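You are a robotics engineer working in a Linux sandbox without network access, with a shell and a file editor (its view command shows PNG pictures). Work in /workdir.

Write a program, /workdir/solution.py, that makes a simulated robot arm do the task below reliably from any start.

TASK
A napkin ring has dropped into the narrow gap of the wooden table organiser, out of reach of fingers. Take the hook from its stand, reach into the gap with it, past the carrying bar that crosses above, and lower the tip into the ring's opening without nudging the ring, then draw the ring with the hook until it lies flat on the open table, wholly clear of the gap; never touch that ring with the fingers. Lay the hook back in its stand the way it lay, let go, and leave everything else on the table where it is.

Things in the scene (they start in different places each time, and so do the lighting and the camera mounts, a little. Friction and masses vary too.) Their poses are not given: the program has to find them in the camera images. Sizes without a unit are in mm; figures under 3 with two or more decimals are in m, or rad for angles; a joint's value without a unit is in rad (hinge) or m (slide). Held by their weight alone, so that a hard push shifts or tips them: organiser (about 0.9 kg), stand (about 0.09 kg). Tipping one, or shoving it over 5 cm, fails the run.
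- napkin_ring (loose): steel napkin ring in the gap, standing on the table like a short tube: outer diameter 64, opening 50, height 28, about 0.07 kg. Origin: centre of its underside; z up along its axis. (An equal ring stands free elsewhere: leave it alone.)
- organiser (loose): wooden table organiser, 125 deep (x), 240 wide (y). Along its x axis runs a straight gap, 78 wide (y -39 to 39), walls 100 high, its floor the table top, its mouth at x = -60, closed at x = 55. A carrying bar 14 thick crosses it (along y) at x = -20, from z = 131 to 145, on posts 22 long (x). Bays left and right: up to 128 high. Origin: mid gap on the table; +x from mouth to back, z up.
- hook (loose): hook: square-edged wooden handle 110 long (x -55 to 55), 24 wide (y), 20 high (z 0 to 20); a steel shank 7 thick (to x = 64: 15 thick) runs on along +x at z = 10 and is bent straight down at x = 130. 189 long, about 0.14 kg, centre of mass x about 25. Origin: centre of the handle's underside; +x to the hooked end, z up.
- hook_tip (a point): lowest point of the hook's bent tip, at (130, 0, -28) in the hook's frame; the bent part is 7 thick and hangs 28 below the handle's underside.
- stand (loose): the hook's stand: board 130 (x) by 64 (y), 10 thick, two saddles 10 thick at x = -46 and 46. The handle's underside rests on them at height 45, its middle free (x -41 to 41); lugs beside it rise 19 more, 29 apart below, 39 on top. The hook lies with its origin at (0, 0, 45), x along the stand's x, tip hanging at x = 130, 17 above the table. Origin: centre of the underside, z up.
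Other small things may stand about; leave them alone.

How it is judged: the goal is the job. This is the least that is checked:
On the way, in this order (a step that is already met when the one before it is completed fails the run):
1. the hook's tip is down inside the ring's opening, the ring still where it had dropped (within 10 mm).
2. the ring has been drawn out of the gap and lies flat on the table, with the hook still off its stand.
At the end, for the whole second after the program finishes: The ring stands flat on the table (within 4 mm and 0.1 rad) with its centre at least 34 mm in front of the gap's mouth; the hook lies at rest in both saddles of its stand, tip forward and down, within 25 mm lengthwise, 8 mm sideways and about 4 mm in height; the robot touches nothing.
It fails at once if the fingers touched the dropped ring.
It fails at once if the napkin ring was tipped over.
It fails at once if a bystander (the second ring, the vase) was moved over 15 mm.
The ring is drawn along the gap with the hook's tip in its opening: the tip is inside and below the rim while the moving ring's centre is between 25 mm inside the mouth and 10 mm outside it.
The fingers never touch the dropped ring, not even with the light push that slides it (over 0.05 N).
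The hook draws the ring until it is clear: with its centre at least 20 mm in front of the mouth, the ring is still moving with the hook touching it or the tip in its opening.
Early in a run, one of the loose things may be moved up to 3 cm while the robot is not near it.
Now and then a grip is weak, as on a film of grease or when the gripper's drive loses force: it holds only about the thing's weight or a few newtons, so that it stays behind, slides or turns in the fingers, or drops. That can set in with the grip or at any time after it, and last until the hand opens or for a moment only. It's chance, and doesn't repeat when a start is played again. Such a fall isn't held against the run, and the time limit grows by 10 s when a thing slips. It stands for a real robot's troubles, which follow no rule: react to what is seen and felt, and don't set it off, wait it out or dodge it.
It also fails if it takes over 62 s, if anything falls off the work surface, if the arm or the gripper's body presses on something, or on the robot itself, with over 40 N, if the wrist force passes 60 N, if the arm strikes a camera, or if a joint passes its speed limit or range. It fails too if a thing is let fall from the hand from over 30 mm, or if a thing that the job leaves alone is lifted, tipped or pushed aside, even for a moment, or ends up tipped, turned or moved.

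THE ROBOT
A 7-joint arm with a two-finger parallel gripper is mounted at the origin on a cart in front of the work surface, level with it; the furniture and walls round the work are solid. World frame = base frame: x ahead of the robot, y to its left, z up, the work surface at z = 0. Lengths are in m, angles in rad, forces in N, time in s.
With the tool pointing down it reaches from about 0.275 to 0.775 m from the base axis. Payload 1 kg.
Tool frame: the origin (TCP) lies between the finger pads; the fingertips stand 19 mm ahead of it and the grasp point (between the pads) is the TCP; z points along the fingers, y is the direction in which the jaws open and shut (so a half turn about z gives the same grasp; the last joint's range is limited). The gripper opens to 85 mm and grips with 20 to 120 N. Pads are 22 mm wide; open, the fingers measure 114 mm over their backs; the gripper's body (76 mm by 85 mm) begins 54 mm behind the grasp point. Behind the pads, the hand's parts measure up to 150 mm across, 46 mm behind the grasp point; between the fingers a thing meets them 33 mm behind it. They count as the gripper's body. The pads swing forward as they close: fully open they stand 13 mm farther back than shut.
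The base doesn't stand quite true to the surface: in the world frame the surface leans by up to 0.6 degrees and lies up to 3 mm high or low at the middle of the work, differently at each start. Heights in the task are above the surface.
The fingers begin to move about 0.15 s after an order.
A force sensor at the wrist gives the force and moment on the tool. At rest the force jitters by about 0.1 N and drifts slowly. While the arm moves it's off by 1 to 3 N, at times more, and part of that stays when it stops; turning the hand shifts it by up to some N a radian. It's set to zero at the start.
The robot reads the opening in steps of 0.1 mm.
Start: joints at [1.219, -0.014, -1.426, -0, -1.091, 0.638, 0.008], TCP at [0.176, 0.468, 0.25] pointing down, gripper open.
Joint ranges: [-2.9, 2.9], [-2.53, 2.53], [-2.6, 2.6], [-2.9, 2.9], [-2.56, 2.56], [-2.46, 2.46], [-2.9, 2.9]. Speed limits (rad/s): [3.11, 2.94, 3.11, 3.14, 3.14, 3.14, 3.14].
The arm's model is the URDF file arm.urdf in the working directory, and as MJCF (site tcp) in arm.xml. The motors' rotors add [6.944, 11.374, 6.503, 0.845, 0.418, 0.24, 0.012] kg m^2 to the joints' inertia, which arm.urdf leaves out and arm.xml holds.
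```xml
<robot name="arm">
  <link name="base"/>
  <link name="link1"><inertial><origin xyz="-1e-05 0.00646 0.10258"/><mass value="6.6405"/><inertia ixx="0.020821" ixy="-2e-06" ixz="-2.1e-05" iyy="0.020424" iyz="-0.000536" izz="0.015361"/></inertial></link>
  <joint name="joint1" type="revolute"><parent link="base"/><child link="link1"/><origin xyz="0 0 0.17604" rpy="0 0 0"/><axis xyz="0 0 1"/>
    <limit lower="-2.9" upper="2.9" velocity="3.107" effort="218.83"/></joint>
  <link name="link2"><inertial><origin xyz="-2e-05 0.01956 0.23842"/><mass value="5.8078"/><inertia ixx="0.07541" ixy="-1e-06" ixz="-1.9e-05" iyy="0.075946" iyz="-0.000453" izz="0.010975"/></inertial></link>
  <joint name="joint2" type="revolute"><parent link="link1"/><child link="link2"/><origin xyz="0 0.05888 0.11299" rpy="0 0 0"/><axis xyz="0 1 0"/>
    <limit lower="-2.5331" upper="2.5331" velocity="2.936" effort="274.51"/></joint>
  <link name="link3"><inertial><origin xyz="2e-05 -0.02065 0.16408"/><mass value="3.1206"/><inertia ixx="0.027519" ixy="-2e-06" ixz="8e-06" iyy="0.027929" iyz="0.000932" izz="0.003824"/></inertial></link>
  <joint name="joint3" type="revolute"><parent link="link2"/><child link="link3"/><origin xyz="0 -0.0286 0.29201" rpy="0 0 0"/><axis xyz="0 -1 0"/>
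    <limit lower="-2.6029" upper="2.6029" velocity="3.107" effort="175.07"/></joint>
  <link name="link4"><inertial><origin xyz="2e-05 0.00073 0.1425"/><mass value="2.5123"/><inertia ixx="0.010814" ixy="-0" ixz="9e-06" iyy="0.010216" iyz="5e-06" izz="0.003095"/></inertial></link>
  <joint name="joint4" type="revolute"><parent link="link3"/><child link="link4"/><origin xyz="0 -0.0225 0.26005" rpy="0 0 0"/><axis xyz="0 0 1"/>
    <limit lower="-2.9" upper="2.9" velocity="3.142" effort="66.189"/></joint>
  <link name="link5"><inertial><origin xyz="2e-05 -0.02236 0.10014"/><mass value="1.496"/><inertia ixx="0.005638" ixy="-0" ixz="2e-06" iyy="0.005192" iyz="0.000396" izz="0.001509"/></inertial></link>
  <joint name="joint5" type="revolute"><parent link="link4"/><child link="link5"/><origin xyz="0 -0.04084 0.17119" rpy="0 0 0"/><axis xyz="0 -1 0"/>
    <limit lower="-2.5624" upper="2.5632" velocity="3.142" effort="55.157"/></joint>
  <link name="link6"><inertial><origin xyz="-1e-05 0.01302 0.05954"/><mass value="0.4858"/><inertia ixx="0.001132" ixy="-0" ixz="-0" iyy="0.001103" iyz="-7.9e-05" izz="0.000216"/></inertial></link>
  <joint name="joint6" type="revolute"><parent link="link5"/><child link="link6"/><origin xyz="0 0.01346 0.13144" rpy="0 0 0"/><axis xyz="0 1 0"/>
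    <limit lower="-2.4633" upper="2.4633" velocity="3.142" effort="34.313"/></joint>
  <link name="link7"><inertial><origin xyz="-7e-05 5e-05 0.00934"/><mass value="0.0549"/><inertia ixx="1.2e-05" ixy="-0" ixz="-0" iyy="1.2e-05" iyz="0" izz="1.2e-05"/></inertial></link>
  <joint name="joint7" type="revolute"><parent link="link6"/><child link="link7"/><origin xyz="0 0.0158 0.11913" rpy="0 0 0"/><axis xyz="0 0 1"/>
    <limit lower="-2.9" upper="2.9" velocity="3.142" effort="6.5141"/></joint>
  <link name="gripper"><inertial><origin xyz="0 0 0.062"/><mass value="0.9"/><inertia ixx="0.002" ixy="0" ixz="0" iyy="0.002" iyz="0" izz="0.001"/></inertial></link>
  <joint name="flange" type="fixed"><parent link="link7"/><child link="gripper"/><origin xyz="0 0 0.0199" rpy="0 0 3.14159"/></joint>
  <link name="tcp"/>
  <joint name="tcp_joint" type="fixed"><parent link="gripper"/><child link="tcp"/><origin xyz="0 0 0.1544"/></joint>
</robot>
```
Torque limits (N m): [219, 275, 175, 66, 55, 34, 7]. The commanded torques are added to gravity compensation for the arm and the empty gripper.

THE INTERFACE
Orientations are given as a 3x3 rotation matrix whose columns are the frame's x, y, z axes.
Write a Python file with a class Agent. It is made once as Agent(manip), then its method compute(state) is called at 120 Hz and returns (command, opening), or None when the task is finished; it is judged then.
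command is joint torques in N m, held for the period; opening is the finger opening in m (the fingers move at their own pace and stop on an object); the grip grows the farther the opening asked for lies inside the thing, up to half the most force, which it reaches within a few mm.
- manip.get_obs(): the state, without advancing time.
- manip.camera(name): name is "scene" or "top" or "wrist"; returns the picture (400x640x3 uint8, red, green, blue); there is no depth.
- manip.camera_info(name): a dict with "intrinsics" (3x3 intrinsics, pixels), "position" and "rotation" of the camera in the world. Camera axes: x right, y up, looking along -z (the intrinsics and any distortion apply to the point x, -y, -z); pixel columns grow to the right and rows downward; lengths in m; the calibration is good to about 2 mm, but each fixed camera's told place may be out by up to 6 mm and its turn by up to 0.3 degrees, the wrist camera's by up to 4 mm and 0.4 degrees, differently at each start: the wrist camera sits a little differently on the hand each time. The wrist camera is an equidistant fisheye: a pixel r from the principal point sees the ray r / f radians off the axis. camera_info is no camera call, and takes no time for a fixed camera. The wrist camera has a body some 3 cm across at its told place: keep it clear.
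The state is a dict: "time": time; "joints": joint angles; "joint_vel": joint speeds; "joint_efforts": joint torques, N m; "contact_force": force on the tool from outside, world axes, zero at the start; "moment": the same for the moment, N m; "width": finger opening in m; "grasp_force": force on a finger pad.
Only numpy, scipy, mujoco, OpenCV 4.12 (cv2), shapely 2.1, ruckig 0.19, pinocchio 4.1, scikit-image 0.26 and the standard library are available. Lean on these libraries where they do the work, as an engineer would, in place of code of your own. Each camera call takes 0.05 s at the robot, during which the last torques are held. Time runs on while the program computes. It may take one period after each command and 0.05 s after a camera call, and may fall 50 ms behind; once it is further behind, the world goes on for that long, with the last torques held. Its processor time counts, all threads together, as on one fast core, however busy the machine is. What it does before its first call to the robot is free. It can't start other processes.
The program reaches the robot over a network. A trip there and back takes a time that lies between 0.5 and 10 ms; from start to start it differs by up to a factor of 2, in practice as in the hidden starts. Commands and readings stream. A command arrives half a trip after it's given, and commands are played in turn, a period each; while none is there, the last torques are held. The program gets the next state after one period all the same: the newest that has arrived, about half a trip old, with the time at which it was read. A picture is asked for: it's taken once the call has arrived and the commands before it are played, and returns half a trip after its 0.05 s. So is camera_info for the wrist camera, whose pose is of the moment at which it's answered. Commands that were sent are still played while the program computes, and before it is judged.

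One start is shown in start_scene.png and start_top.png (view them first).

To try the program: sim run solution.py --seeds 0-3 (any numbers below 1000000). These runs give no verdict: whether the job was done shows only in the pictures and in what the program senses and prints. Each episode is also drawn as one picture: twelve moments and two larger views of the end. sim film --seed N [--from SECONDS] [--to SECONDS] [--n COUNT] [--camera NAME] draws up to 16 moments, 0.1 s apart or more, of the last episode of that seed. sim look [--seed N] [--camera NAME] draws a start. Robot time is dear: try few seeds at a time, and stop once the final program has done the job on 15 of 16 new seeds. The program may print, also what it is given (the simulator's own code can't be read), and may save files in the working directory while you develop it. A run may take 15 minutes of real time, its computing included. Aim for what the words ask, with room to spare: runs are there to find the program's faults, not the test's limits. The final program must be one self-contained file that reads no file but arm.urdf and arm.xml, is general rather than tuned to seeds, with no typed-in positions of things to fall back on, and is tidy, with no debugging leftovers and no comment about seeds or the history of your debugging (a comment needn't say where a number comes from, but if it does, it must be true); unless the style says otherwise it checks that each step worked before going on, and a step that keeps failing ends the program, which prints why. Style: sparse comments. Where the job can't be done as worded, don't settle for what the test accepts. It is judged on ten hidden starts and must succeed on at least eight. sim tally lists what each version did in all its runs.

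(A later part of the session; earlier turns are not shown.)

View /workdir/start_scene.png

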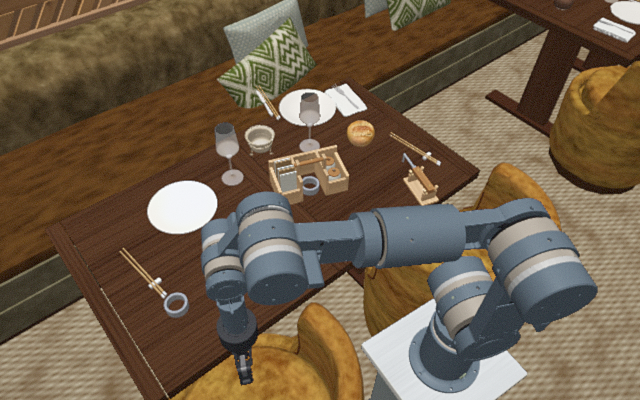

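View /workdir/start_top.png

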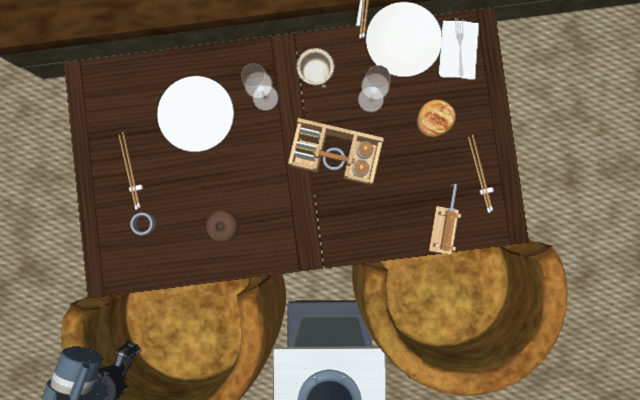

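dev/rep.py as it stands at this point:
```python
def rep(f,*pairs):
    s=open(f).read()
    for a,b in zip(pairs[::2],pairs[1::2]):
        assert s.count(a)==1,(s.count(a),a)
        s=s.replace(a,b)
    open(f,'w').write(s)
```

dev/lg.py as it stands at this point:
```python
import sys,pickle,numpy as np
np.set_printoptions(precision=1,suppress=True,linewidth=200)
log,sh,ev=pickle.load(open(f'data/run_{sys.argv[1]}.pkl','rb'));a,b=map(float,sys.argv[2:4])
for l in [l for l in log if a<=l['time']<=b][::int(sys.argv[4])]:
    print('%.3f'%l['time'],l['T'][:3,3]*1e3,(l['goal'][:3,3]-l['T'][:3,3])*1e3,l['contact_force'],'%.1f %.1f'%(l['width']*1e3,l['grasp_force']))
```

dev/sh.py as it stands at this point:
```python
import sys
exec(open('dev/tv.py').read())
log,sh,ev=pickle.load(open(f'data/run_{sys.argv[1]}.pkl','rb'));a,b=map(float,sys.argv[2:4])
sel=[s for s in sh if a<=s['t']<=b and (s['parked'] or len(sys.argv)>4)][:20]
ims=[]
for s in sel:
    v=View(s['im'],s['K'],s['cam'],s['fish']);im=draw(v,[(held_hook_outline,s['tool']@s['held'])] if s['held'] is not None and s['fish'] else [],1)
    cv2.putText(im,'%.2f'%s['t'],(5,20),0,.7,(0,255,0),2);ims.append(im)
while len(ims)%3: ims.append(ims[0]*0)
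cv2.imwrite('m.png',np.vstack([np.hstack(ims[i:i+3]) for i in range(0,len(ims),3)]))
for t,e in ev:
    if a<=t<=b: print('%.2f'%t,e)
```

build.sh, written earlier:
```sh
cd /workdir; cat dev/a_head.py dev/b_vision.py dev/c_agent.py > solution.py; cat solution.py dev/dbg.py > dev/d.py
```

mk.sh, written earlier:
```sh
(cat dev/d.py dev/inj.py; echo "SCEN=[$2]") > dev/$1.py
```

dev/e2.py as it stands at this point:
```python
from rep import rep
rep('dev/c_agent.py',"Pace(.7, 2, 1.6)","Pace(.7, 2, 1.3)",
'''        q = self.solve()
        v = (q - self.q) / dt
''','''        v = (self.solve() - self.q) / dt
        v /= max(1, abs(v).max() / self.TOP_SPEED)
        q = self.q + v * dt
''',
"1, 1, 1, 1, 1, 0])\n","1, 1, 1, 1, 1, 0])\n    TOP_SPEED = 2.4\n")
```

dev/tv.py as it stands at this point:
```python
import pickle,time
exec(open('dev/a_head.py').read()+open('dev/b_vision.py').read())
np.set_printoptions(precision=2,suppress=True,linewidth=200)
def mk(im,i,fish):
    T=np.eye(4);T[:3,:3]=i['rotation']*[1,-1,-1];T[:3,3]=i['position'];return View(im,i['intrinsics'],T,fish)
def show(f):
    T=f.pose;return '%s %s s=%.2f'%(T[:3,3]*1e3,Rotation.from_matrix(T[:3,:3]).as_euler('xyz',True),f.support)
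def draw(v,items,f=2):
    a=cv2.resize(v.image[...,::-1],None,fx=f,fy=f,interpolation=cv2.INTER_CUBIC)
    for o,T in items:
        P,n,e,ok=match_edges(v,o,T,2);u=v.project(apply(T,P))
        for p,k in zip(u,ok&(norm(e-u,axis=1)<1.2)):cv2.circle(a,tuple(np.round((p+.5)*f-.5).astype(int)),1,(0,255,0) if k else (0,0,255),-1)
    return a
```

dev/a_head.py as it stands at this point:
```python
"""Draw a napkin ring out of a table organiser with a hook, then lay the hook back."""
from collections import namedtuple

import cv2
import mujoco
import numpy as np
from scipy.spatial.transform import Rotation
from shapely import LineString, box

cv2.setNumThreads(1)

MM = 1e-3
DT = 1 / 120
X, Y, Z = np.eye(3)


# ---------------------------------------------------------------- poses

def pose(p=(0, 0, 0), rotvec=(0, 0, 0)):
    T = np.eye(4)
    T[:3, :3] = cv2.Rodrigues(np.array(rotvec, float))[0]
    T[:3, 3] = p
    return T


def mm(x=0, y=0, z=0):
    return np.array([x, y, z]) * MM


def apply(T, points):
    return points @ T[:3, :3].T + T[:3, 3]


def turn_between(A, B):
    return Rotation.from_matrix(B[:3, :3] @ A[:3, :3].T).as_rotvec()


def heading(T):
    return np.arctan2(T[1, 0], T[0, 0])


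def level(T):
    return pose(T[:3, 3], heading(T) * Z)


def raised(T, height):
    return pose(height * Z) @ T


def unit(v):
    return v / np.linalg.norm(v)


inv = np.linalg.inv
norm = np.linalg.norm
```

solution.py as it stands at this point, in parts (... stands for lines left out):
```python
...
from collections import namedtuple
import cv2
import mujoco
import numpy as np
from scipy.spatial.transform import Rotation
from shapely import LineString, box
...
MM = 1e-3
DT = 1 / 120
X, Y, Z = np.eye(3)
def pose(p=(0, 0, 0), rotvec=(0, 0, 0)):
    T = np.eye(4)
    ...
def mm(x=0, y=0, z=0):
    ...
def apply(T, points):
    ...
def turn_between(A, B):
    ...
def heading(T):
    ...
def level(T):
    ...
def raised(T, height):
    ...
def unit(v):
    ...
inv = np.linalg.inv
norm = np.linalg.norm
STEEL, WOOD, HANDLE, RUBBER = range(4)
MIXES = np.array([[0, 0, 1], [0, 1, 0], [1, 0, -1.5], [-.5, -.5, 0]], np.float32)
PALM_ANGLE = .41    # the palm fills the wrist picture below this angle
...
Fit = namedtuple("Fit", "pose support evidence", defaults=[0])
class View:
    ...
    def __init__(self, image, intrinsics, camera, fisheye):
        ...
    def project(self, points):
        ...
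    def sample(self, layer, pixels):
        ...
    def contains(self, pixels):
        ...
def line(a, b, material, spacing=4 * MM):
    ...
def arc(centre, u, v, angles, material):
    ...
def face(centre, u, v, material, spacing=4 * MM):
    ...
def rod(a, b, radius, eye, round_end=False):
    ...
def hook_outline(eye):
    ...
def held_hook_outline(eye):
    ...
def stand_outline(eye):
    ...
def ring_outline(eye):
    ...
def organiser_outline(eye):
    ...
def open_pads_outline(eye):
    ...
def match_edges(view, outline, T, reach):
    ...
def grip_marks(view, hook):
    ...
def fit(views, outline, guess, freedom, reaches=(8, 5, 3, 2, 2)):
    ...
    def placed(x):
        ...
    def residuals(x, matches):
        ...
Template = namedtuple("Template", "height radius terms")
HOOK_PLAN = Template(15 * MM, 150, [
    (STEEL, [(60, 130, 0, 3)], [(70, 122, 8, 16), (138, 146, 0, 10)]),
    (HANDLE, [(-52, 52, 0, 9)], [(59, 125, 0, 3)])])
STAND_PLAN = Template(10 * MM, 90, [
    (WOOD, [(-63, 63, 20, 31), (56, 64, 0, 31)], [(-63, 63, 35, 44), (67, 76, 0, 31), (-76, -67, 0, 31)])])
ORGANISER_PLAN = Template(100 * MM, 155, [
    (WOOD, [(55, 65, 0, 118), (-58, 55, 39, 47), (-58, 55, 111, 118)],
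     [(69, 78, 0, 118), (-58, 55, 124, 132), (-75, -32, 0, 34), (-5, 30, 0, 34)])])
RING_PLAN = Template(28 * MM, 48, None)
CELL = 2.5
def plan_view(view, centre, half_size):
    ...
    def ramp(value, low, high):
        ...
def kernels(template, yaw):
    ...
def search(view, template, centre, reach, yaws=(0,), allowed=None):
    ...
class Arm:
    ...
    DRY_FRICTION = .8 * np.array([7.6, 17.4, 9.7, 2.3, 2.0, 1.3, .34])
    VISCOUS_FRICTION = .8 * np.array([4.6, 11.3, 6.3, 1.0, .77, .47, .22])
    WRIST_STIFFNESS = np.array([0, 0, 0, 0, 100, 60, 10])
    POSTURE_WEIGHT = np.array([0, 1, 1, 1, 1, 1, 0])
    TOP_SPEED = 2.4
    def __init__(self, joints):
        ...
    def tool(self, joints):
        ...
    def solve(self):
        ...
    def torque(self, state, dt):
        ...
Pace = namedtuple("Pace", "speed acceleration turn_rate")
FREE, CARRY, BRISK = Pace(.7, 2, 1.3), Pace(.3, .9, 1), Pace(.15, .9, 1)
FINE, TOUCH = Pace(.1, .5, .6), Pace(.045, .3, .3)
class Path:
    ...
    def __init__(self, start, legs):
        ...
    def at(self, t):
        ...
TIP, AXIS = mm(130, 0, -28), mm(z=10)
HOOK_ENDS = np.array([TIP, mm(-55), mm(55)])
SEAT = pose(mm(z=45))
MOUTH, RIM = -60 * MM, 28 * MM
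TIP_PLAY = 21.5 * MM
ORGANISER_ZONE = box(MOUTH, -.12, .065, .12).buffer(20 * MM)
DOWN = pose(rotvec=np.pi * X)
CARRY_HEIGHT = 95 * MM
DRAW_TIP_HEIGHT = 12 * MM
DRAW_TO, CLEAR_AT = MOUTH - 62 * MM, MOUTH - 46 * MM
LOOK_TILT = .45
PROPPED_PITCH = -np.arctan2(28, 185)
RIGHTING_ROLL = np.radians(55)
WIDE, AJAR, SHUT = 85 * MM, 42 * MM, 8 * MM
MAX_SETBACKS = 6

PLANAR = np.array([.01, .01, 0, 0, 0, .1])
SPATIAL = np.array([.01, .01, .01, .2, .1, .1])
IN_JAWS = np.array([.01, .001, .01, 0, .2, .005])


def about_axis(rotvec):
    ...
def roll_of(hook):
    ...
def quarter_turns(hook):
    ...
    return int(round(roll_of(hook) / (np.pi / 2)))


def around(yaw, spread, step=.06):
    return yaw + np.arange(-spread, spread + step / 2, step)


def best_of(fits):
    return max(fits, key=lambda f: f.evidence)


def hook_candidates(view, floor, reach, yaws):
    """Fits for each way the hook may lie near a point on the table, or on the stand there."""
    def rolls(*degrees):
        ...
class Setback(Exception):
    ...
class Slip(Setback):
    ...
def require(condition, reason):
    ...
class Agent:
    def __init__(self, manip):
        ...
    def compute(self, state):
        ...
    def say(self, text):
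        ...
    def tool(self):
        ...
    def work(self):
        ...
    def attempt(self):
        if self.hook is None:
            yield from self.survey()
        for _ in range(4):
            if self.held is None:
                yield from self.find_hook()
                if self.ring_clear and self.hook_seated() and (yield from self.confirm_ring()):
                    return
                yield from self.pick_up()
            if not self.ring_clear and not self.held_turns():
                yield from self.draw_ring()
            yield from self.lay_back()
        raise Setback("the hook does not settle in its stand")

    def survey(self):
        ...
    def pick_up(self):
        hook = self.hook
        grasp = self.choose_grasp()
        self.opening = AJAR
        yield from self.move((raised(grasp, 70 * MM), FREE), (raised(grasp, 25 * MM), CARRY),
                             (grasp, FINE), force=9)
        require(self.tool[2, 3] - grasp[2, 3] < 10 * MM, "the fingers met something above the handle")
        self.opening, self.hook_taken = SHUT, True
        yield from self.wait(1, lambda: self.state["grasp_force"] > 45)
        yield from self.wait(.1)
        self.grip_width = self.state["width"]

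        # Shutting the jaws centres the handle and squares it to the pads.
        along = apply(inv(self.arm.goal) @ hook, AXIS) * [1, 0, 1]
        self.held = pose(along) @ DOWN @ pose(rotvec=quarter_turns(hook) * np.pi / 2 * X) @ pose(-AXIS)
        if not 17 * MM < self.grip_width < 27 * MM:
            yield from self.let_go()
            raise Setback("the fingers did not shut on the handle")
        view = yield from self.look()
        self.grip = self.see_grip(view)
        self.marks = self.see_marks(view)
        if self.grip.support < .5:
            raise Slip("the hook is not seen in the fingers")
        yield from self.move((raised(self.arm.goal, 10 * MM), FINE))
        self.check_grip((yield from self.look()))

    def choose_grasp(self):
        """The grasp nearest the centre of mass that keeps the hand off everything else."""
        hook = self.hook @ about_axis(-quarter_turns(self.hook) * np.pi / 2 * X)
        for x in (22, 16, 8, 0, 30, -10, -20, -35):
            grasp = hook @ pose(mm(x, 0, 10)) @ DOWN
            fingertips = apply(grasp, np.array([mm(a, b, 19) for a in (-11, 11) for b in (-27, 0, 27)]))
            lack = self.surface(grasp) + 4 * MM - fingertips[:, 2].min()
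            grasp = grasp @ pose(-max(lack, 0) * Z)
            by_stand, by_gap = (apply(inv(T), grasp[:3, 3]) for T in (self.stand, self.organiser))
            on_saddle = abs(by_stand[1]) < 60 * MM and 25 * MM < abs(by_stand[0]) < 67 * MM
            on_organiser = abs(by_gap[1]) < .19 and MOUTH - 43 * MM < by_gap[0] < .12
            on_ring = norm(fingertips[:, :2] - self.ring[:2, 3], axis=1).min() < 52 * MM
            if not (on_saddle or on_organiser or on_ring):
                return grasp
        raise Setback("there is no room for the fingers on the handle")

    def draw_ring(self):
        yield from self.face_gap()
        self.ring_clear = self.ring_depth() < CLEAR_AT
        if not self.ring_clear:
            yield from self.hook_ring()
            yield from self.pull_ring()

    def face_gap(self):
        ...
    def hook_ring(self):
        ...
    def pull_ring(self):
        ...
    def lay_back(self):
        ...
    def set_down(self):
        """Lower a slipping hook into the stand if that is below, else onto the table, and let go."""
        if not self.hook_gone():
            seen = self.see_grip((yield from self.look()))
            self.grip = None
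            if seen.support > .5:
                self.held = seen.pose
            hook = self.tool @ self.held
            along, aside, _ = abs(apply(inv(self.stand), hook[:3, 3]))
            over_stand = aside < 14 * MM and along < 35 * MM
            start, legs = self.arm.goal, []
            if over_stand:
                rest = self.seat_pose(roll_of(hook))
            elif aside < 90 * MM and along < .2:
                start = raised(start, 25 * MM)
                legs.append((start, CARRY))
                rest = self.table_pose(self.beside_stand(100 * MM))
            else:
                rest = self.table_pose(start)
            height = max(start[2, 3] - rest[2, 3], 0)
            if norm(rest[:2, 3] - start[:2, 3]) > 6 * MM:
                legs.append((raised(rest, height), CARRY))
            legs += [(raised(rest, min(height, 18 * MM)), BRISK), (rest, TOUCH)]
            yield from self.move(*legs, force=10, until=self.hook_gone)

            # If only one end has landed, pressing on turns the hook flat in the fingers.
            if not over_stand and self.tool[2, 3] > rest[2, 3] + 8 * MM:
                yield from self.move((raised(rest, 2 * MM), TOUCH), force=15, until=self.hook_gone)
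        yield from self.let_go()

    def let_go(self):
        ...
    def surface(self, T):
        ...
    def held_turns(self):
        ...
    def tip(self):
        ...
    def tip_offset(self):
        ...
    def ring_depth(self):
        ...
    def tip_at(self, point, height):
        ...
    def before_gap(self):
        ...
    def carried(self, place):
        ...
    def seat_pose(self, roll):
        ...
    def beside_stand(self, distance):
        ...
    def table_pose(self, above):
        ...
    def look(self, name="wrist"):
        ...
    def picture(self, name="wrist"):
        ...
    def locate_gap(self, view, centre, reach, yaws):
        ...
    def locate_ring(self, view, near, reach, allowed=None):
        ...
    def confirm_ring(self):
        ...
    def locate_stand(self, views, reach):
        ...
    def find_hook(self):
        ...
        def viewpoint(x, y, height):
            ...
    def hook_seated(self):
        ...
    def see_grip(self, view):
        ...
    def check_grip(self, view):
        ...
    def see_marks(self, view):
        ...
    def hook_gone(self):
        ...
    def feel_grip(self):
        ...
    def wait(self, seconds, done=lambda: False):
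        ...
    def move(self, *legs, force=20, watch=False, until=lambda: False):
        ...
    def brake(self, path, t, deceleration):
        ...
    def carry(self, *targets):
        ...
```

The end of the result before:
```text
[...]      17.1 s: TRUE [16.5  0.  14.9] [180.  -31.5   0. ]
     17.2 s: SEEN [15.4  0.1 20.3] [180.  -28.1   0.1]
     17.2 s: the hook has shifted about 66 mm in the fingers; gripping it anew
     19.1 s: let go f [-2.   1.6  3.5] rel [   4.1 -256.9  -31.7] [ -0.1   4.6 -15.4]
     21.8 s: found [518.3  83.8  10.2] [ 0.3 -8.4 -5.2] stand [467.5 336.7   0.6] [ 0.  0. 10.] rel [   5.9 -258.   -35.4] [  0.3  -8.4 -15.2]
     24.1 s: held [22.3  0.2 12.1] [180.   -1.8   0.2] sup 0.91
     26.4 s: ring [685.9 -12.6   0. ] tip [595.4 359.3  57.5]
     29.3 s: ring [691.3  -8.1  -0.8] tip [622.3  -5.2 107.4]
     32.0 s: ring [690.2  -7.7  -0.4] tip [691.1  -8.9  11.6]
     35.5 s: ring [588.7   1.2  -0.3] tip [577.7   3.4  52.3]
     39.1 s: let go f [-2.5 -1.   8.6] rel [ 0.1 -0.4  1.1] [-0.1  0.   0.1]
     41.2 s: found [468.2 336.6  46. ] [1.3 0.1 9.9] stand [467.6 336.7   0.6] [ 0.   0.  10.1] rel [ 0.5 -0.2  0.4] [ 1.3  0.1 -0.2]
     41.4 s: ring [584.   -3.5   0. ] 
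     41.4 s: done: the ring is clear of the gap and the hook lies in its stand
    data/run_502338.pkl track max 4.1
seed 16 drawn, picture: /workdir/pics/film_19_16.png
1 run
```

```bash
cd /workdir; sh dev/mk.sh i5 "(lambda s,t:abs(apply(inv(s.stand),s.tool[:3,3])[1])>.008,.2,.0246,0),(lambda s,t:s.ring_clear and abs(apply(inv(s.stand),s.tool[:3,3])[1])<.064,.2,.0246,0)"; sim run dev/i5.py --seeds 17-18 | grep -v " ring \[" | cut -c1-190
```

```text
seed 17: stopped at 32.36 s: the force at the wrist passed 60 N (32.36 s, 1.17 s of it while the program computed)
  peaks (forces smoothed over 0.04 s; joint_speed as a share of its limit): {'wrist_N': 60.42, 'joint_speed': 0.68}
  printed:
      0.1 s: survey cam [  69.4   -0.1 -120.4] hook [ 472.5 -320.6   45. ] [0.  0.  2.6] org [709.7 -38.5   0. ] [ 0.   0.  -4.7] depth -8
      3.5 s: found [ 477.5 -326.    42.7] [-1.1 -0.1  2.9] stand [ 478.2 -325.4   -2.3] [0.  0.  2.9] rel [-0.8 -0.6  0. ] [-1.1 -0.1  0. ]
      5.8 s: held [23.   0.1 11.5] [-180.    -0.9   -0. ] sup 0.93
      6.9 s: INJECT tip [ -79.3 -276.    54.8]
      7.2 s: the grip on the hook has lost its force; gripping it anew
      7.4 s: let go f [ 1.4 -0.7 -0.2] rel [ 6.7 46.3 14.1] [ 0.  19.6 -0.8]
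      9.5 s: found [ 483.6 -281.4    5.5] [-1.4 -8.4 -0.4] stand [ 478.1 -325.6   -2.3] [0.  0.  2.5] rel [  7.4  43.9 -37.2] [-1.4 -8.4 -2.9]
     11.2 s: the hook is not seen in the fingers; gripping it anew
     11.4 s: let go f [ 1.4 -0.8  5.8] rel [  9.3  43.  -35.1] [-1.5 -8.7 -3.1]
     13.9 s: found [ 483.6 -281.1    5.5] [-0.7 -8.7 -4.3] stand [ 476.7 -336.2   -2.3] [0.  0.  0.8] rel [  7.7  55.  -37.1] [-0.7 -8.7 -5.1]
     15.8 s: held [18.5  0.5 18.8] [180.   -1.7   0.4] sup 0.86
     15.9 s: the hook ran into something
     16.0 s: the hook ran into something
     28.3 s: INJECT tip [-111.9 -232.    55.9]
     28.6 s: the grip on the hook has lost its force; gripping it anew
     28.7 s: let go f [ 1.6 -0.5  0.1] rel [-19.8  55.3  20.6] [-0.  10.7 -2.3]
     30.8 s: found [ 452.7 -282.5    8. ] [88.5 -0.5  5.4] stand [ 478.5 -338.3   -2.3] [0.  0.  3.5] rel [-22.3  57.3 -34.6] [88.5 -0.5  1.9]
seed 18: ran (31.52 s, 0.97 s of it while the program computed)
  peaks (forces smoothed over 0.04 s; joint_speed as a share of its limit): {'wrist_N': 52.89, 'joint_speed': 0.63}
  printed:
      0.1 s: survey cam [  73.9   -1.4 -120.4] hook [ 524.6 -306.2   45. ] [0.  0.  1.8] org [702.7  31.5   0. ] [  0.    0.  -14.4] depth -6
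      3.5 s: found [ 522.3 -313.7   44.9] [-1.3 -0.7  2. ] stand [ 522.9 -313.2   -0.1] [0.  0.  1.9] rel [-0.6 -0.5  0. ] [-1.3 -0.7  0. ]
      5.8 s: held [23.   0.1 10.2] [-180.    -2.8   -0. ] sup 0.94
      6.8 s: INJECT tip [  29.  -334.5   57.3]
      7.1 s: the grip on the hook has lost its force; gripping it anew
      7.2 s: let go f [1.8 0.6 0.4] rel [-21.4  45.6  40.2] [-0.   0.1  0.2]
      9.4 s: found [ 495.9 -260.5    8.1] [-1.3 -9.3  0.1] stand [ 522.6 -313.2   -0.1] [0.  0.  1.8] rel [-25.1  53.5 -36.8] [-1.3 -9.3 -1.7]
     11.2 s: held [24.7  0.4 17.6] [180.   -1.8   0.4] sup 0.88
     11.4 s: the hook ran into something
     11.5 s: the hook ran into something
     24.6 s: INJECT tip [  -3.5 -274.5   56.5]
     24.9 s: the grip on the hook has lost its force; gripping it anew
     25.0 s: let go f [2.1 1.  0.2] rel [-20.3  53.1  21.3] [-0.   0.9  0.9]
     27.1 s: found [ 504.7 -251.9    8. ] [-1.2 -8.9 -0.9] stand [ 522.3 -303.2   -0.1] [0.  0.  0.3] rel [-17.3  51.4 -36.9] [-1.2 -8.9 -1.2]
     29.0 s: held [24.3  0.5 18. ] [-180.     1.1    0.5] sup 0.78
     29.1 s: the hook ran into something
     29.2 s: the hook ran into something
     29.4 s: let go f [1.6 0.4 1. ] rel [-19.4  51.2 -36.1] [-1.1 -7.7 -1.6]
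     30.2 s: stopping unfinished after 6 setbacks, listed above
    data/run_486934.pkl track max 6.3
seed 17 drawn, picture: /workdir/pics/film_21_17.png
seed 18 drawn, picture: /workdir/pics/film_21_18.png
2 run
```

```bash
cd /workdir; cat > dev/e9.py <<'E'
from rep import rep
s=open('dev/c_agent.py').read()
def between(a,b): return s[s.index(a):s.index(b)]
rep('dev/a_head.py',"import LineString, box","import LineString, Point, Polygon, box")
rep('dev/c_agent.py',
between("    def choose_grasp","    def draw_ring"),'''    def shut_fingers(self):
        """Shut the jaws, rising if the pads press on something as they swing forward."""
        self.opening = SHUT
        resting_force = self.state["contact_force"][2]
        end = self.state["time"] + 1
        while self.state["time"] < end:
            if self.state["grasp_force"] > 45:
                end = min(end, self.state["time"] + .1)
            if self.state["contact_force"][2] > resting_force + 13:
                self.arm.goal = raised(self.arm.goal, .25 * MM)
            yield
        self.grip_width = self.state["width"]

    def choose_grasp(self):
        """The grasp nearest the centre of mass that keeps the hand off everything else."""
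        hook = self.hook @ about_axis(-quarter_turns(self.hook) * np.pi / 2 * X)
        board = footprint(self.stand, -67, 67, 34)
        saddles = footprint(self.stand, 40, 52, 28) | footprint(self.stand, -52, -40, 28)
        organiser = footprint(self.organiser, -60, 65, 120)
        for x in (22, 16, 8, 0, -10, -18, 30, 40, -28, -38):
            grasp = hook @ pose(mm(x, 0, 10)) @ DOWN
            fingers = footprint(grasp, -13, 13, 33, 10)
            floor = self.stand[2, 3] + 10 * MM if fingers.intersects(board) else self.surface(grasp)
            fingertips = apply(grasp, np.array([mm(a, b, 19) for a in (-11, 11) for b in (-27, 27)]))
            grasp = grasp @ pose(-max(floor + 3.5 * MM - fingertips[:, 2].min(), 0) * Z)
            knuckles_low = grasp[2, 3] < self.stand[2, 3] + 42 * MM
            hand = footprint(grasp, -21, 21, 68, -35) if knuckles_low else fingers
            if not (hand.intersects(saddles) or footprint(grasp, -43, 43, 75, -70).intersects(organiser)
                    or fingers.distance(Point(self.ring[:2, 3])) < 45 * MM):
                return grasp
        raise Setback("there is no room for the fingers on the handle")

''',
between('''        require(self.tool[2, 3] - grasp[2, 3] < 10''',"\n        # Shutting the jaws"),'''        short = self.arm.goal[2, 3] - grasp[2, 3]
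        if short > MM:
            yield from self.move((raised(self.arm.goal, 4 * MM), FINE))
        require(short < 8 * MM, "the fingers met something above the handle")
        self.hook_taken = True
        yield from self.shut_fingers()
''',
'''def best_of(fits):''','''def footprint(T, back, front, half_width, z=0):
    """A rectangle of a frame, in mm, seen from above."""
    corners = [mm(back, -half_width, z), mm(front, -half_width, z),
               mm(front, half_width, z), mm(back, half_width, z)]
    return Polygon(apply(T, np.array(corners))[:, :2])


def best_of(fits):''',
'''            if not self.ring_clear and not self.held_turns():
                yield from self.draw_ring()
''','''            if not -22 * MM < inv(self.held)[0, 3] < 26 * MM:
                # This grip fits neither the gap nor the stand: change it on the open table.
                yield from self.carry(self.beside_stand(110 * MM))
                yield from self.set_down()
                continue
            if not self.ring_clear and not self.held_turns():
                yield from self.draw_ring()
''',
'''"""Lower a slipping hook into''','''"""Lower the hook into''',
"elif aside < 90 * MM and along < .2:\n                start = raised(start, 25 * MM)",
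"elif aside < 90 * MM and along < .2 and start[2, 3] > self.stand[2, 3] + 55 * MM:\n                start = raised(start, self.stand[2, 3] + CARRY_HEIGHT + 25 * MM - start[2, 3])",
"MAX_SETBACKS = 6","MAX_SETBACKS = 8",
"self.beside_stand(100 * MM)","self.beside_stand(110 * MM)")
E
PYTHONPATH=dev python dev/e9.py; sh dev/build.sh; sh dev/mk.sh i5 "(lambda s,t:abs(apply(inv(s.stand),s.tool[:3,3])[1])>.008 and s.tool[2,3]>.08,.2,.0246,0),(lambda s,t:s.ring_clear and abs(apply(inv(s.stand),s.tool[:3,3])[1])<.064,.2,.0246,0)"; sim run dev/i5.py --seeds 17-18 | grep -v " ring \[" | cut -c1-190
```

```text
seed 17: ran (52.65 s, 1.9 s of it while the program computed)
  peaks (forces smoothed over 0.04 s; joint_speed as a share of its limit): {'wrist_N': 8.05, 'joint_speed': 0.68}
  printed:
      0.1 s: survey cam [  69.4   -0.1 -120.4] hook [ 472.5 -320.6   45. ] [0.  0.  2.6] org [709.7 -38.5   0. ] [ 0.   0.  -4.7] depth -8
      3.7 s: found [ 477.5 -325.9   42.6] [-0.8 -0.2  2.9] stand [ 478.2 -325.4   -2.4] [0.  0.  2.9] rel [-0.8 -0.5  0. ] [-0.8 -0.2 -0. ]
      5.7 s: the grip on the hook has lost its force; gripping it anew
      6.0 s: let go f [ 1.3 -0.6  0.5] rel [-1.5 -1.5 -0.4] [-0.9  0.2 -0.2]
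      8.2 s: found [ 478.  -326.9   42.6] [-1.2  0.1  2.6] stand [ 478.3 -325.4   -2.4] [0.  0.  2.9] rel [-0.4 -1.5  0. ] [-1.2  0.1 -0.3]
     10.4 s: held [23.   0.1 11.5] [180.   -0.6   0. ] sup 0.93
     11.5 s: INJECT tip [ -79.  -276.1   54.6]
     11.8 s: the grip on the hook has lost its force; gripping it anew
     12.0 s: let go f [ 1.4 -0.9  0.1] rel [ 7.4 46.3 15.4] [ 0.  18.8 -0.8]
     14.1 s: found [ 483.6 -277.     5.5] [-0.6 -8.8 -0.1] stand [ 478.2 -325.2   -2.4] [0.  0.  2.8] rel [  7.8  47.9 -37.1] [-0.6 -8.8 -2.8]
     16.4 s: held [16.6  0.2 26.3] [180.   -1.1   0.1] sup 0.93
     28.8 s: INJECT tip [-111.4 -223.8   55.9]
     29.1 s: the grip on the hook has lost its force; gripping it anew
     29.2 s: let go f [ 1.7 -0.1  0.3] rel [-7.7 27.  40.2] [-0.1  0.  -0.2]
     31.5 s: found [ 488.4 -226.8    9. ] [89.5 -0.6 -8.9] stand [ 477.7 -325.    -2.4] [0.  0.  2.9] rel [ 15.6  97.6 -33.6] [ 89.5  -0.6 -11.8]
     33.4 s: the grip on the hook has lost its force; gripping it anew
     33.7 s: let go f [ 0.9 -1.1  0.3] rel [ 15.1  96.  -33.8] [ 89.8  -0.  -12.2]
     36.2 s: found [ 488.1 -229.2    9.4] [88.4 -0.  -9.2] stand [ 477.7 -325.    -2.4] [0.  0.  2.9] rel [ 15.2  95.2 -33.1] [ 88.4  -0.  -12.1]
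     38.1 s: the grip on the hook has lost its force; gripping it anew
     38.5 s: let go f [ 1.8 -0.   0.1] rel [ 15.   93.8 -33.4] [ 89.8  -0.1 -12.5]
     41.0 s: found [ 488.  -231.2    9.8] [86.5  0.1 -9.5] stand [ 477.7 -325.    -2.4] [0.  0.  2.9] rel [ 15.   93.2 -32.8] [ 86.5   0.1 -12.4]
     43.3 s: held [15.9 12.3  9.9] [90.   0.2 -0. ] sup 0.93
     48.2 s: let go f [ 2.  -0.9 -1.2] rel [-0.5  5.8  7.6] [35.   0.2 -0. ]
     51.1 s: found [ 477.  -326.4   42.6] [-1.   0.1  1.5] stand [ 478.5 -328.2   -2.4] [0.  0.  1.4] rel [-1.4  1.8  0. ] [-1.   0.1  0.1]
     51.2 s: done: the ring is clear of the gap and the hook lies in its stand
    data/run_521637.pkl track max 6.3
seed 18: ran (53.1 s, 1.26 s of it while the program computed)
  peaks (forces smoothed over 0.04 s; joint_speed as a share of its limit): {'wrist_N': 8.2, 'joint_speed': 0.63}
  printed:
      0.1 s: survey cam [  73.9   -1.4 -120.4] hook [ 524.6 -306.2   45. ] [0.  0.  1.8] org [702.7  31.5   0. ] [  0.    0.  -14.4] depth -6
      3.5 s: found [ 522.3 -313.7   45. ] [-1.2 -0.7  2. ] stand [ 523.  -313.2    0. ] [0.  0.  1.9] rel [-0.7 -0.5  0. ] [-1.2 -0.7  0.1]
      5.7 s: held [22.9  0.1 10.3] [-180.    -2.9   -0. ] sup 0.94
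      6.7 s: INJECT tip [  29.2 -334.4   57.2]
      7.0 s: the grip on the hook has lost its force; gripping it anew
      7.1 s: let go f [1.7 0.4 0.3] rel [-21.4  45.6  40.2] [-0.   0.1  0.2]
      9.2 s: found [ 495.7 -259.3    8.6] [ 0.9 -8.8 -0.8] stand [ 523.  -313.2    0. ] [0.  0.  1.9] rel [-25.4  54.8 -36.4] [ 0.9 -8.8 -2.7]
     11.4 s: held [22.8 -0.1 25.2] [-180.    -1.8   -0. ] sup 0.92
     24.9 s: INJECT tip [   0.1 -279.9   56.7]
     25.1 s: the grip on the hook has lost its force; gripping it anew
     25.3 s: let go f [1.8 0.9 0.1] rel [-8.7 30.3 40. ] [-0.   0.  -0.1]
     27.4 s: found [ 525.5 -243.7   19.4] [180.   -1.   -5.5] stand [ 522.7 -313.1    0. ] [0.  0.  1.7] rel [  4.9  69.3 -25.6] [180.   -1.   -7.2]
     29.6 s: held [ 15.6  -0.  -16.4] [-0.  -0.1  0.1] sup 0.90
     34.3 s: let go f [ 2.3 -1.2 -0.7] rel [-0.5  8.4 22.1] [125.    0.1  -0. ]
     37.2 s: found [ 521.  -308.8   56.4] [157.1  -7.5   2.7] stand [ 523.  -313.4    0. ] [0.  0.  1.8] rel [-1.9  4.6 11.3] [157.1  -7.5   1. ]
     39.2 s: the hook has left the fingers; gripping it anew
     39.2 s: let go f [ 1.5 -0.  -2.1] rel [-1.7  4.4 11.7] [157.1  -7.5   1.1]
     41.5 s: found [ 522.5 -302.4   56.2] [88.2 -0.7 -0.2] stand [ 523.1 -313.     0. ] [0.  0.  0.2] rel [-0.5 10.6 11.2] [88.2 -0.7 -0.5]
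     43.8 s: held [22.1  0.3  9.9] [90.  0.  0.] sup 0.96
     48.6 s: let go f [ 1.9 -1.  -0.2] rel [-0.5  5.9  7.6] [35.   0.1 -0. ]
     51.5 s: found [ 521.7 -310.7   44.9] [-1.1 -0.6  0.3] stand [ 523.1 -312.6    0. ] [0.  0.  0.2] rel [-1.4  2.  -0.1] [-1.1 -0.6  0. ]
     51.6 s: done: the ring is clear of the gap and the hook lies in its stand
    data/run_486934.pkl track max 6.3
seed 17 drawn, picture: /workdir/pics/film_23_17.png
seed 18 drawn, picture: /workdir/pics/film_23_18.png
2 run
```

```bash
cd /workdir; python dev/lg.py 521637 4.9 5.8 7; echo; python dev/lg.py 521637 32.7 33.5 4; echo;  python dev/lg.py 521637 37.4 38.2 4; echo; python dev/lg.py 521637 42.3 43.0 5; python dev/sh.py 486934 35 42 >/dev/null
```

View /workdir/m.png

```text
4.900 [ 499.6 -324.3   56.5] [-0.2 -0.3 -0.4] [3.2 0.4 0.6] 42.0 0.0
4.958 [ 499.6 -324.3   53.9] [-0.2 -0.3 -0.3] [ 2.   0.1 -0.4] 42.0 0.0
5.017 [ 499.5 -324.3   53. ] [-0.1 -0.3 -0.3] [ 1.1 -0.3 -0.4] 42.0 0.0
5.075 [ 499.5 -324.3   53. ] [-0.1 -0.3 -0.4] [ 1.5 -0.4  0.1] 42.0 0.0
5.133 [ 499.5 -324.3   53. ] [-0.1 -0.3 -0.4] [ 1.1 -0.5  0.1] 42.0 0.0
5.192 [ 499.5 -324.3   53. ] [-0.1 -0.3 -0.4] [ 1.2 -0.5  0.3] 42.0 0.0
5.250 [ 499.5 -324.3   53. ] [-0.1 -0.3 -0.4] [ 1.3 -0.3 -0.1] 38.5 0.0
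5.308 [ 499.5 -324.3   53. ] [-0.1 -0.3 -0.4] [ 1.2 -0.4 -0.1] 29.9 0.0
5.367 [ 499.7 -324.4   53.3] [-0.2 -0.2 -0.4] [ 3.1 -2.6  2.1] 23.2 58.6
5.425 [ 499.6 -324.4   53.2] [-0.2 -0.2 -0.3] [2.6 0.2 7.8] 23.2 59.5
5.483 [ 499.6 -324.4   53.2] [-0.2 -0.2 -0.3] [ 2.5 -0.1  7.2] 23.2 59.5
5.592 [ 499.6 -324.4   53.2] [-0.1 -0.2 -0.3] [ 1.3 -1.2  3. ] 23.2 59.6
5.650 [ 499.5 -324.4   53.1] [-0.1 -0.3  0.4] [ 1.4 -0.4 -1. ] 23.7 14.0
5.708 [ 499.5 -324.3   53.1] [-0.1 -0.3  0.4] [ 1.3 -0.3 -1. ] 23.9 11.9

32.700 [ 502.7 -238.6   22.4] [-0.2 -0.4 -0.3] [ 1.5 -0.8 -0.6] 42.0 0.0
32.733 [ 502.7 -238.6   21.4] [-0.2 -0.4 -0.3] [ 1.5 -0.7  0.1] 42.0 0.0
32.767 [ 502.7 -238.6   20.9] [-0.1 -0.4 -0.3] [ 1.8 -0.6  0.1] 42.0 0.0
32.800 [ 502.7 -238.6   20.9] [-0.1 -0.4 -0.4] [ 1.7 -0.7  0.3] 42.0 0.0
32.833 [ 502.7 -238.6   20.9] [-0.1 -0.4 -0.4] [ 1.7 -0.6 -0.1] 42.0 0.0
32.867 [ 502.7 -238.6   20.9] [-0.1 -0.4 -0.4] [ 1.7 -0.8  0.4] 42.0 0.0
32.900 [ 502.7 -238.6   20.9] [-0.1 -0.4 -0.4] [ 1.6 -0.6  0.2] 42.0 0.0
32.933 [ 502.7 -238.6   20.9] [-0.1 -0.4 -0.4] [ 1.9 -0.6  0.3] 42.0 0.0
32.967 [ 502.7 -238.6   20.9] [-0.1 -0.4 -0.4] [ 1.4 -0.8  0.1] 42.0 0.0
33.000 [ 502.7 -238.6   20.9] [-0.1 -0.3 -0.4] [ 1.5 -0.5  0. ] 38.5 0.0
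33.033 [ 502.6 -238.7   20.9] [-0.1 -0.3 -0.4] [ 1.8 -0.7  0.2] 33.7 0.0
33.067 [ 502.6 -238.7   20.9] [-0.1 -0.3 -0.4] [ 1.8 -0.7  0.1] 28.7 0.0
33.100 [ 502.6 -238.7   20.9] [-0.1 -0.3 -0.4] [ 1.7 -0.7  0.5] 23.7 0.0
33.133 [ 502.7 -238.7   21. ] [-0.1 -0.3 -0.2] [-1.7  2.4 23. ] 19.0 44.0
33.167 [ 502.7 -238.7   21.1] [-0.2 -0.2 -0.1] [ 2.5 -1.5 14.4] 18.8 62.5
33.200 [ 502.7 -238.7   21.2] [-0.2 -0.2 -0.1] [ 4.2 -1.8  3.1] 18.8 60.7
33.233 [ 502.7 -238.7   21.2] [-0.2 -0.3 -0.1] [ 2.5 -1.1  4.9] 18.8 60.8
33.267 [ 502.7 -238.7   21.2] [-0.2 -0.3 -0.1] [ 2.4 -0.6  3.7] 18.8 60.8
33.300 [ 502.7 -238.7   21.2] [-0.1 -0.3 -0.1] [ 2.1 -0.3  3.6] 18.8 60.8
33.383 [ 502.6 -238.7   21.1] [-0.1 -0.3 -0.1] [ 1.7 -0.9 -0.9] 19.7 11.8
33.417 [ 502.7 -238.7   21.1] [-0.1 -0.3 -0.1] [ 2.3 -0.9  0.6] 19.9 4.7
33.450 [ 502.7 -238.7   21.1] [-0.1 -0.3 -0.1] [ 2.2 -0.4  0.2] 19.9 3.6

37.400 [ 502.4 -240.9   24.2] [-0.1 -0.4 -0.4] [ 2.8 -0.9 -0.9] 42.0 0.0
37.433 [ 502.5 -240.9   22.7] [-0.1 -0.4 -0.3] [ 1.8 -0.6 -0.5] 42.0 0.0
37.467 [ 502.5 -240.9   21.7] [-0.2 -0.4 -0.2] [ 2.1 -0.6 -0.2] 42.0 0.0
37.500 [ 502.4 -240.9   21.2] [-0.1 -0.4 -0.2] [ 1.8 -0.3 -0.1] 42.0 0.0
37.533 [ 502.4 -240.9   21.2] [-0.1 -0.4 -0.3] [ 1.7 -0.4  0.5] 42.0 0.0
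37.567 [ 502.4 -240.9   21.2] [-0.1 -0.4 -0.3] [ 1.5 -0.4  0.6] 42.0 0.0
37.600 [ 502.4 -240.9   21.2] [-0.1 -0.4 -0.3] [ 1.6 -0.7  0.6] 42.0 0.0
37.633 [ 502.4 -240.9   21.2] [-0.1 -0.4 -0.3] [ 1.7 -0.5  0.4] 42.0 0.0
37.667 [ 502.4 -241.    21.2] [-0.1 -0.3 -0.3] [ 1.4 -0.7  0.3] 42.0 0.0
37.700 [ 502.4 -241.    21.2] [-0.1 -0.3 -0.3] [ 1.5 -0.6  0.5] 42.0 0.0
37.733 [ 502.4 -241.    21.2] [-0.  -0.3 -0.3] [ 1.7 -0.5  0.3] 38.5 0.0
37.767 [ 502.4 -241.    21.2] [-0.1 -0.3 -0.3] [ 1.6 -0.7  0.3] 33.7 0.0
37.800 [ 502.4 -241.    21.2] [-0.  -0.3 -0.3] [ 1.6 -0.5  0.3] 28.7 0.0
37.833 [ 502.4 -241.    21.2] [-0.1 -0.3 -0.3] [ 1.6 -1.   0.2] 23.7 0.0
37.867 [ 502.4 -241.    21.4] [-0.1 -0.3 -0.2] [-3.1  1.8 22.9] 19.0 43.4
37.900 [ 502.5 -241.1   21.5] [-0.2 -0.2 -0.3] [ 2.4 -1.4 12.2] 18.8 61.9
37.933 [ 502.5 -241.1   21.5] [-0.2 -0.2 -0.3] [ 2.3 -0.9  8.7] 18.8 61.2
37.967 [ 502.5 -241.1   21.5] [-0.2 -0.2 -0.3] [ 2.2 -1.   8.5] 18.8 61.2
38.000 [ 502.5 -241.1   21.5] [-0.1 -0.2 -0.3] [ 2.  -0.9  8.7] 18.8 61.2
38.033 [ 502.4 -241.1   21.5] [-0.1 -0.2 -0.3] [ 1.6 -1.3  2.5] 18.8 60.3
38.117 [ 502.3 -241.    21.4] [-0.  -0.3 -0.2] [ 1.2 -0.2 -1.4] 19.5 25.2
38.150 [ 502.4 -241.1   21.4] [-0.1 -0.2 -0.2] [ 1.9 -0.4 -0.3] 19.9 9.0
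38.183 [ 502.4 -241.1   21.4] [-0.1 -0.2 -0.2] [ 1.7 -0.6  0. ] 19.9 5.9

42.300 [ 502.3 -242.7   22.2] [-0.1 -0.3 -0.3] [ 2.  -0.6 -0.2] 42.0 0.0
42.342 [ 502.3 -242.7   22.2] [-0.1 -0.3 -0.4] [ 2.2 -0.8  0.6] 42.0 0.0
42.383 [ 502.3 -242.7   22.2] [-0.1 -0.3 -0.3] [ 1.8 -0.6  0. ] 42.0 0.0
42.425 [ 502.3 -242.7   22.2] [-0.1 -0.3 -0.3] [ 1.6 -0.3  0.3] 42.0 0.0
42.467 [ 502.3 -242.7   22.2] [-0.1 -0.3 -0.3] [ 1.8 -0.5  0.8] 42.0 0.0
42.508 [ 502.3 -242.7   22.2] [-0.1 -0.3 -0.3] [ 1.7 -0.7  0.5] 41.4 0.0
42.550 [ 502.3 -242.7   22.2] [-0.1 -0.3 -0.3] [ 1.6 -0.6  0.6] 36.2 0.0
42.592 [ 502.3 -242.7   22.2] [-0.1 -0.3 -0.3] [ 1.6 -0.4  0.3] 29.9 0.0
42.633 [ 502.3 -242.7   22.2] [-0.1 -0.3 -0.3] [ 1.7 -0.2  0.1] 23.7 0.0
42.675 [ 502.4 -242.8   22.6] [-0.2 -0.2 -0.3] [ 1.7 -1.3  0.1] 18.8 60.9
42.717 [ 502.4 -242.8   22.6] [-0.1 -0.2 -0. ] [1.3 0.4 1.6] 18.8 60.4
42.758 [ 502.3 -242.8   22.6] [-0.1 -0.2 -0. ] [1.  0.1 3.2] 18.8 60.8
42.800 [ 502.3 -242.8   22.6] [-0.1 -0.2 -0.1] [ 1.7 -0.4  1.3] 18.8 60.3
42.842 [ 502.4 -242.8   22.6] [-0.1 -0.2 -0.1] [ 1.4 -0.4  1.1] 18.8 60.3
42.933 [ 502.3 -242.8   22.6] [-0.1 -0.2  0.2] [ 1.7 -0.5  1.3] 18.8 60.3
42.975 [ 502.4 -242.8   22.8] [-0.1 -0.2  1. ] [ 0.8 -0.4 -2. ] 18.8 59.9
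```

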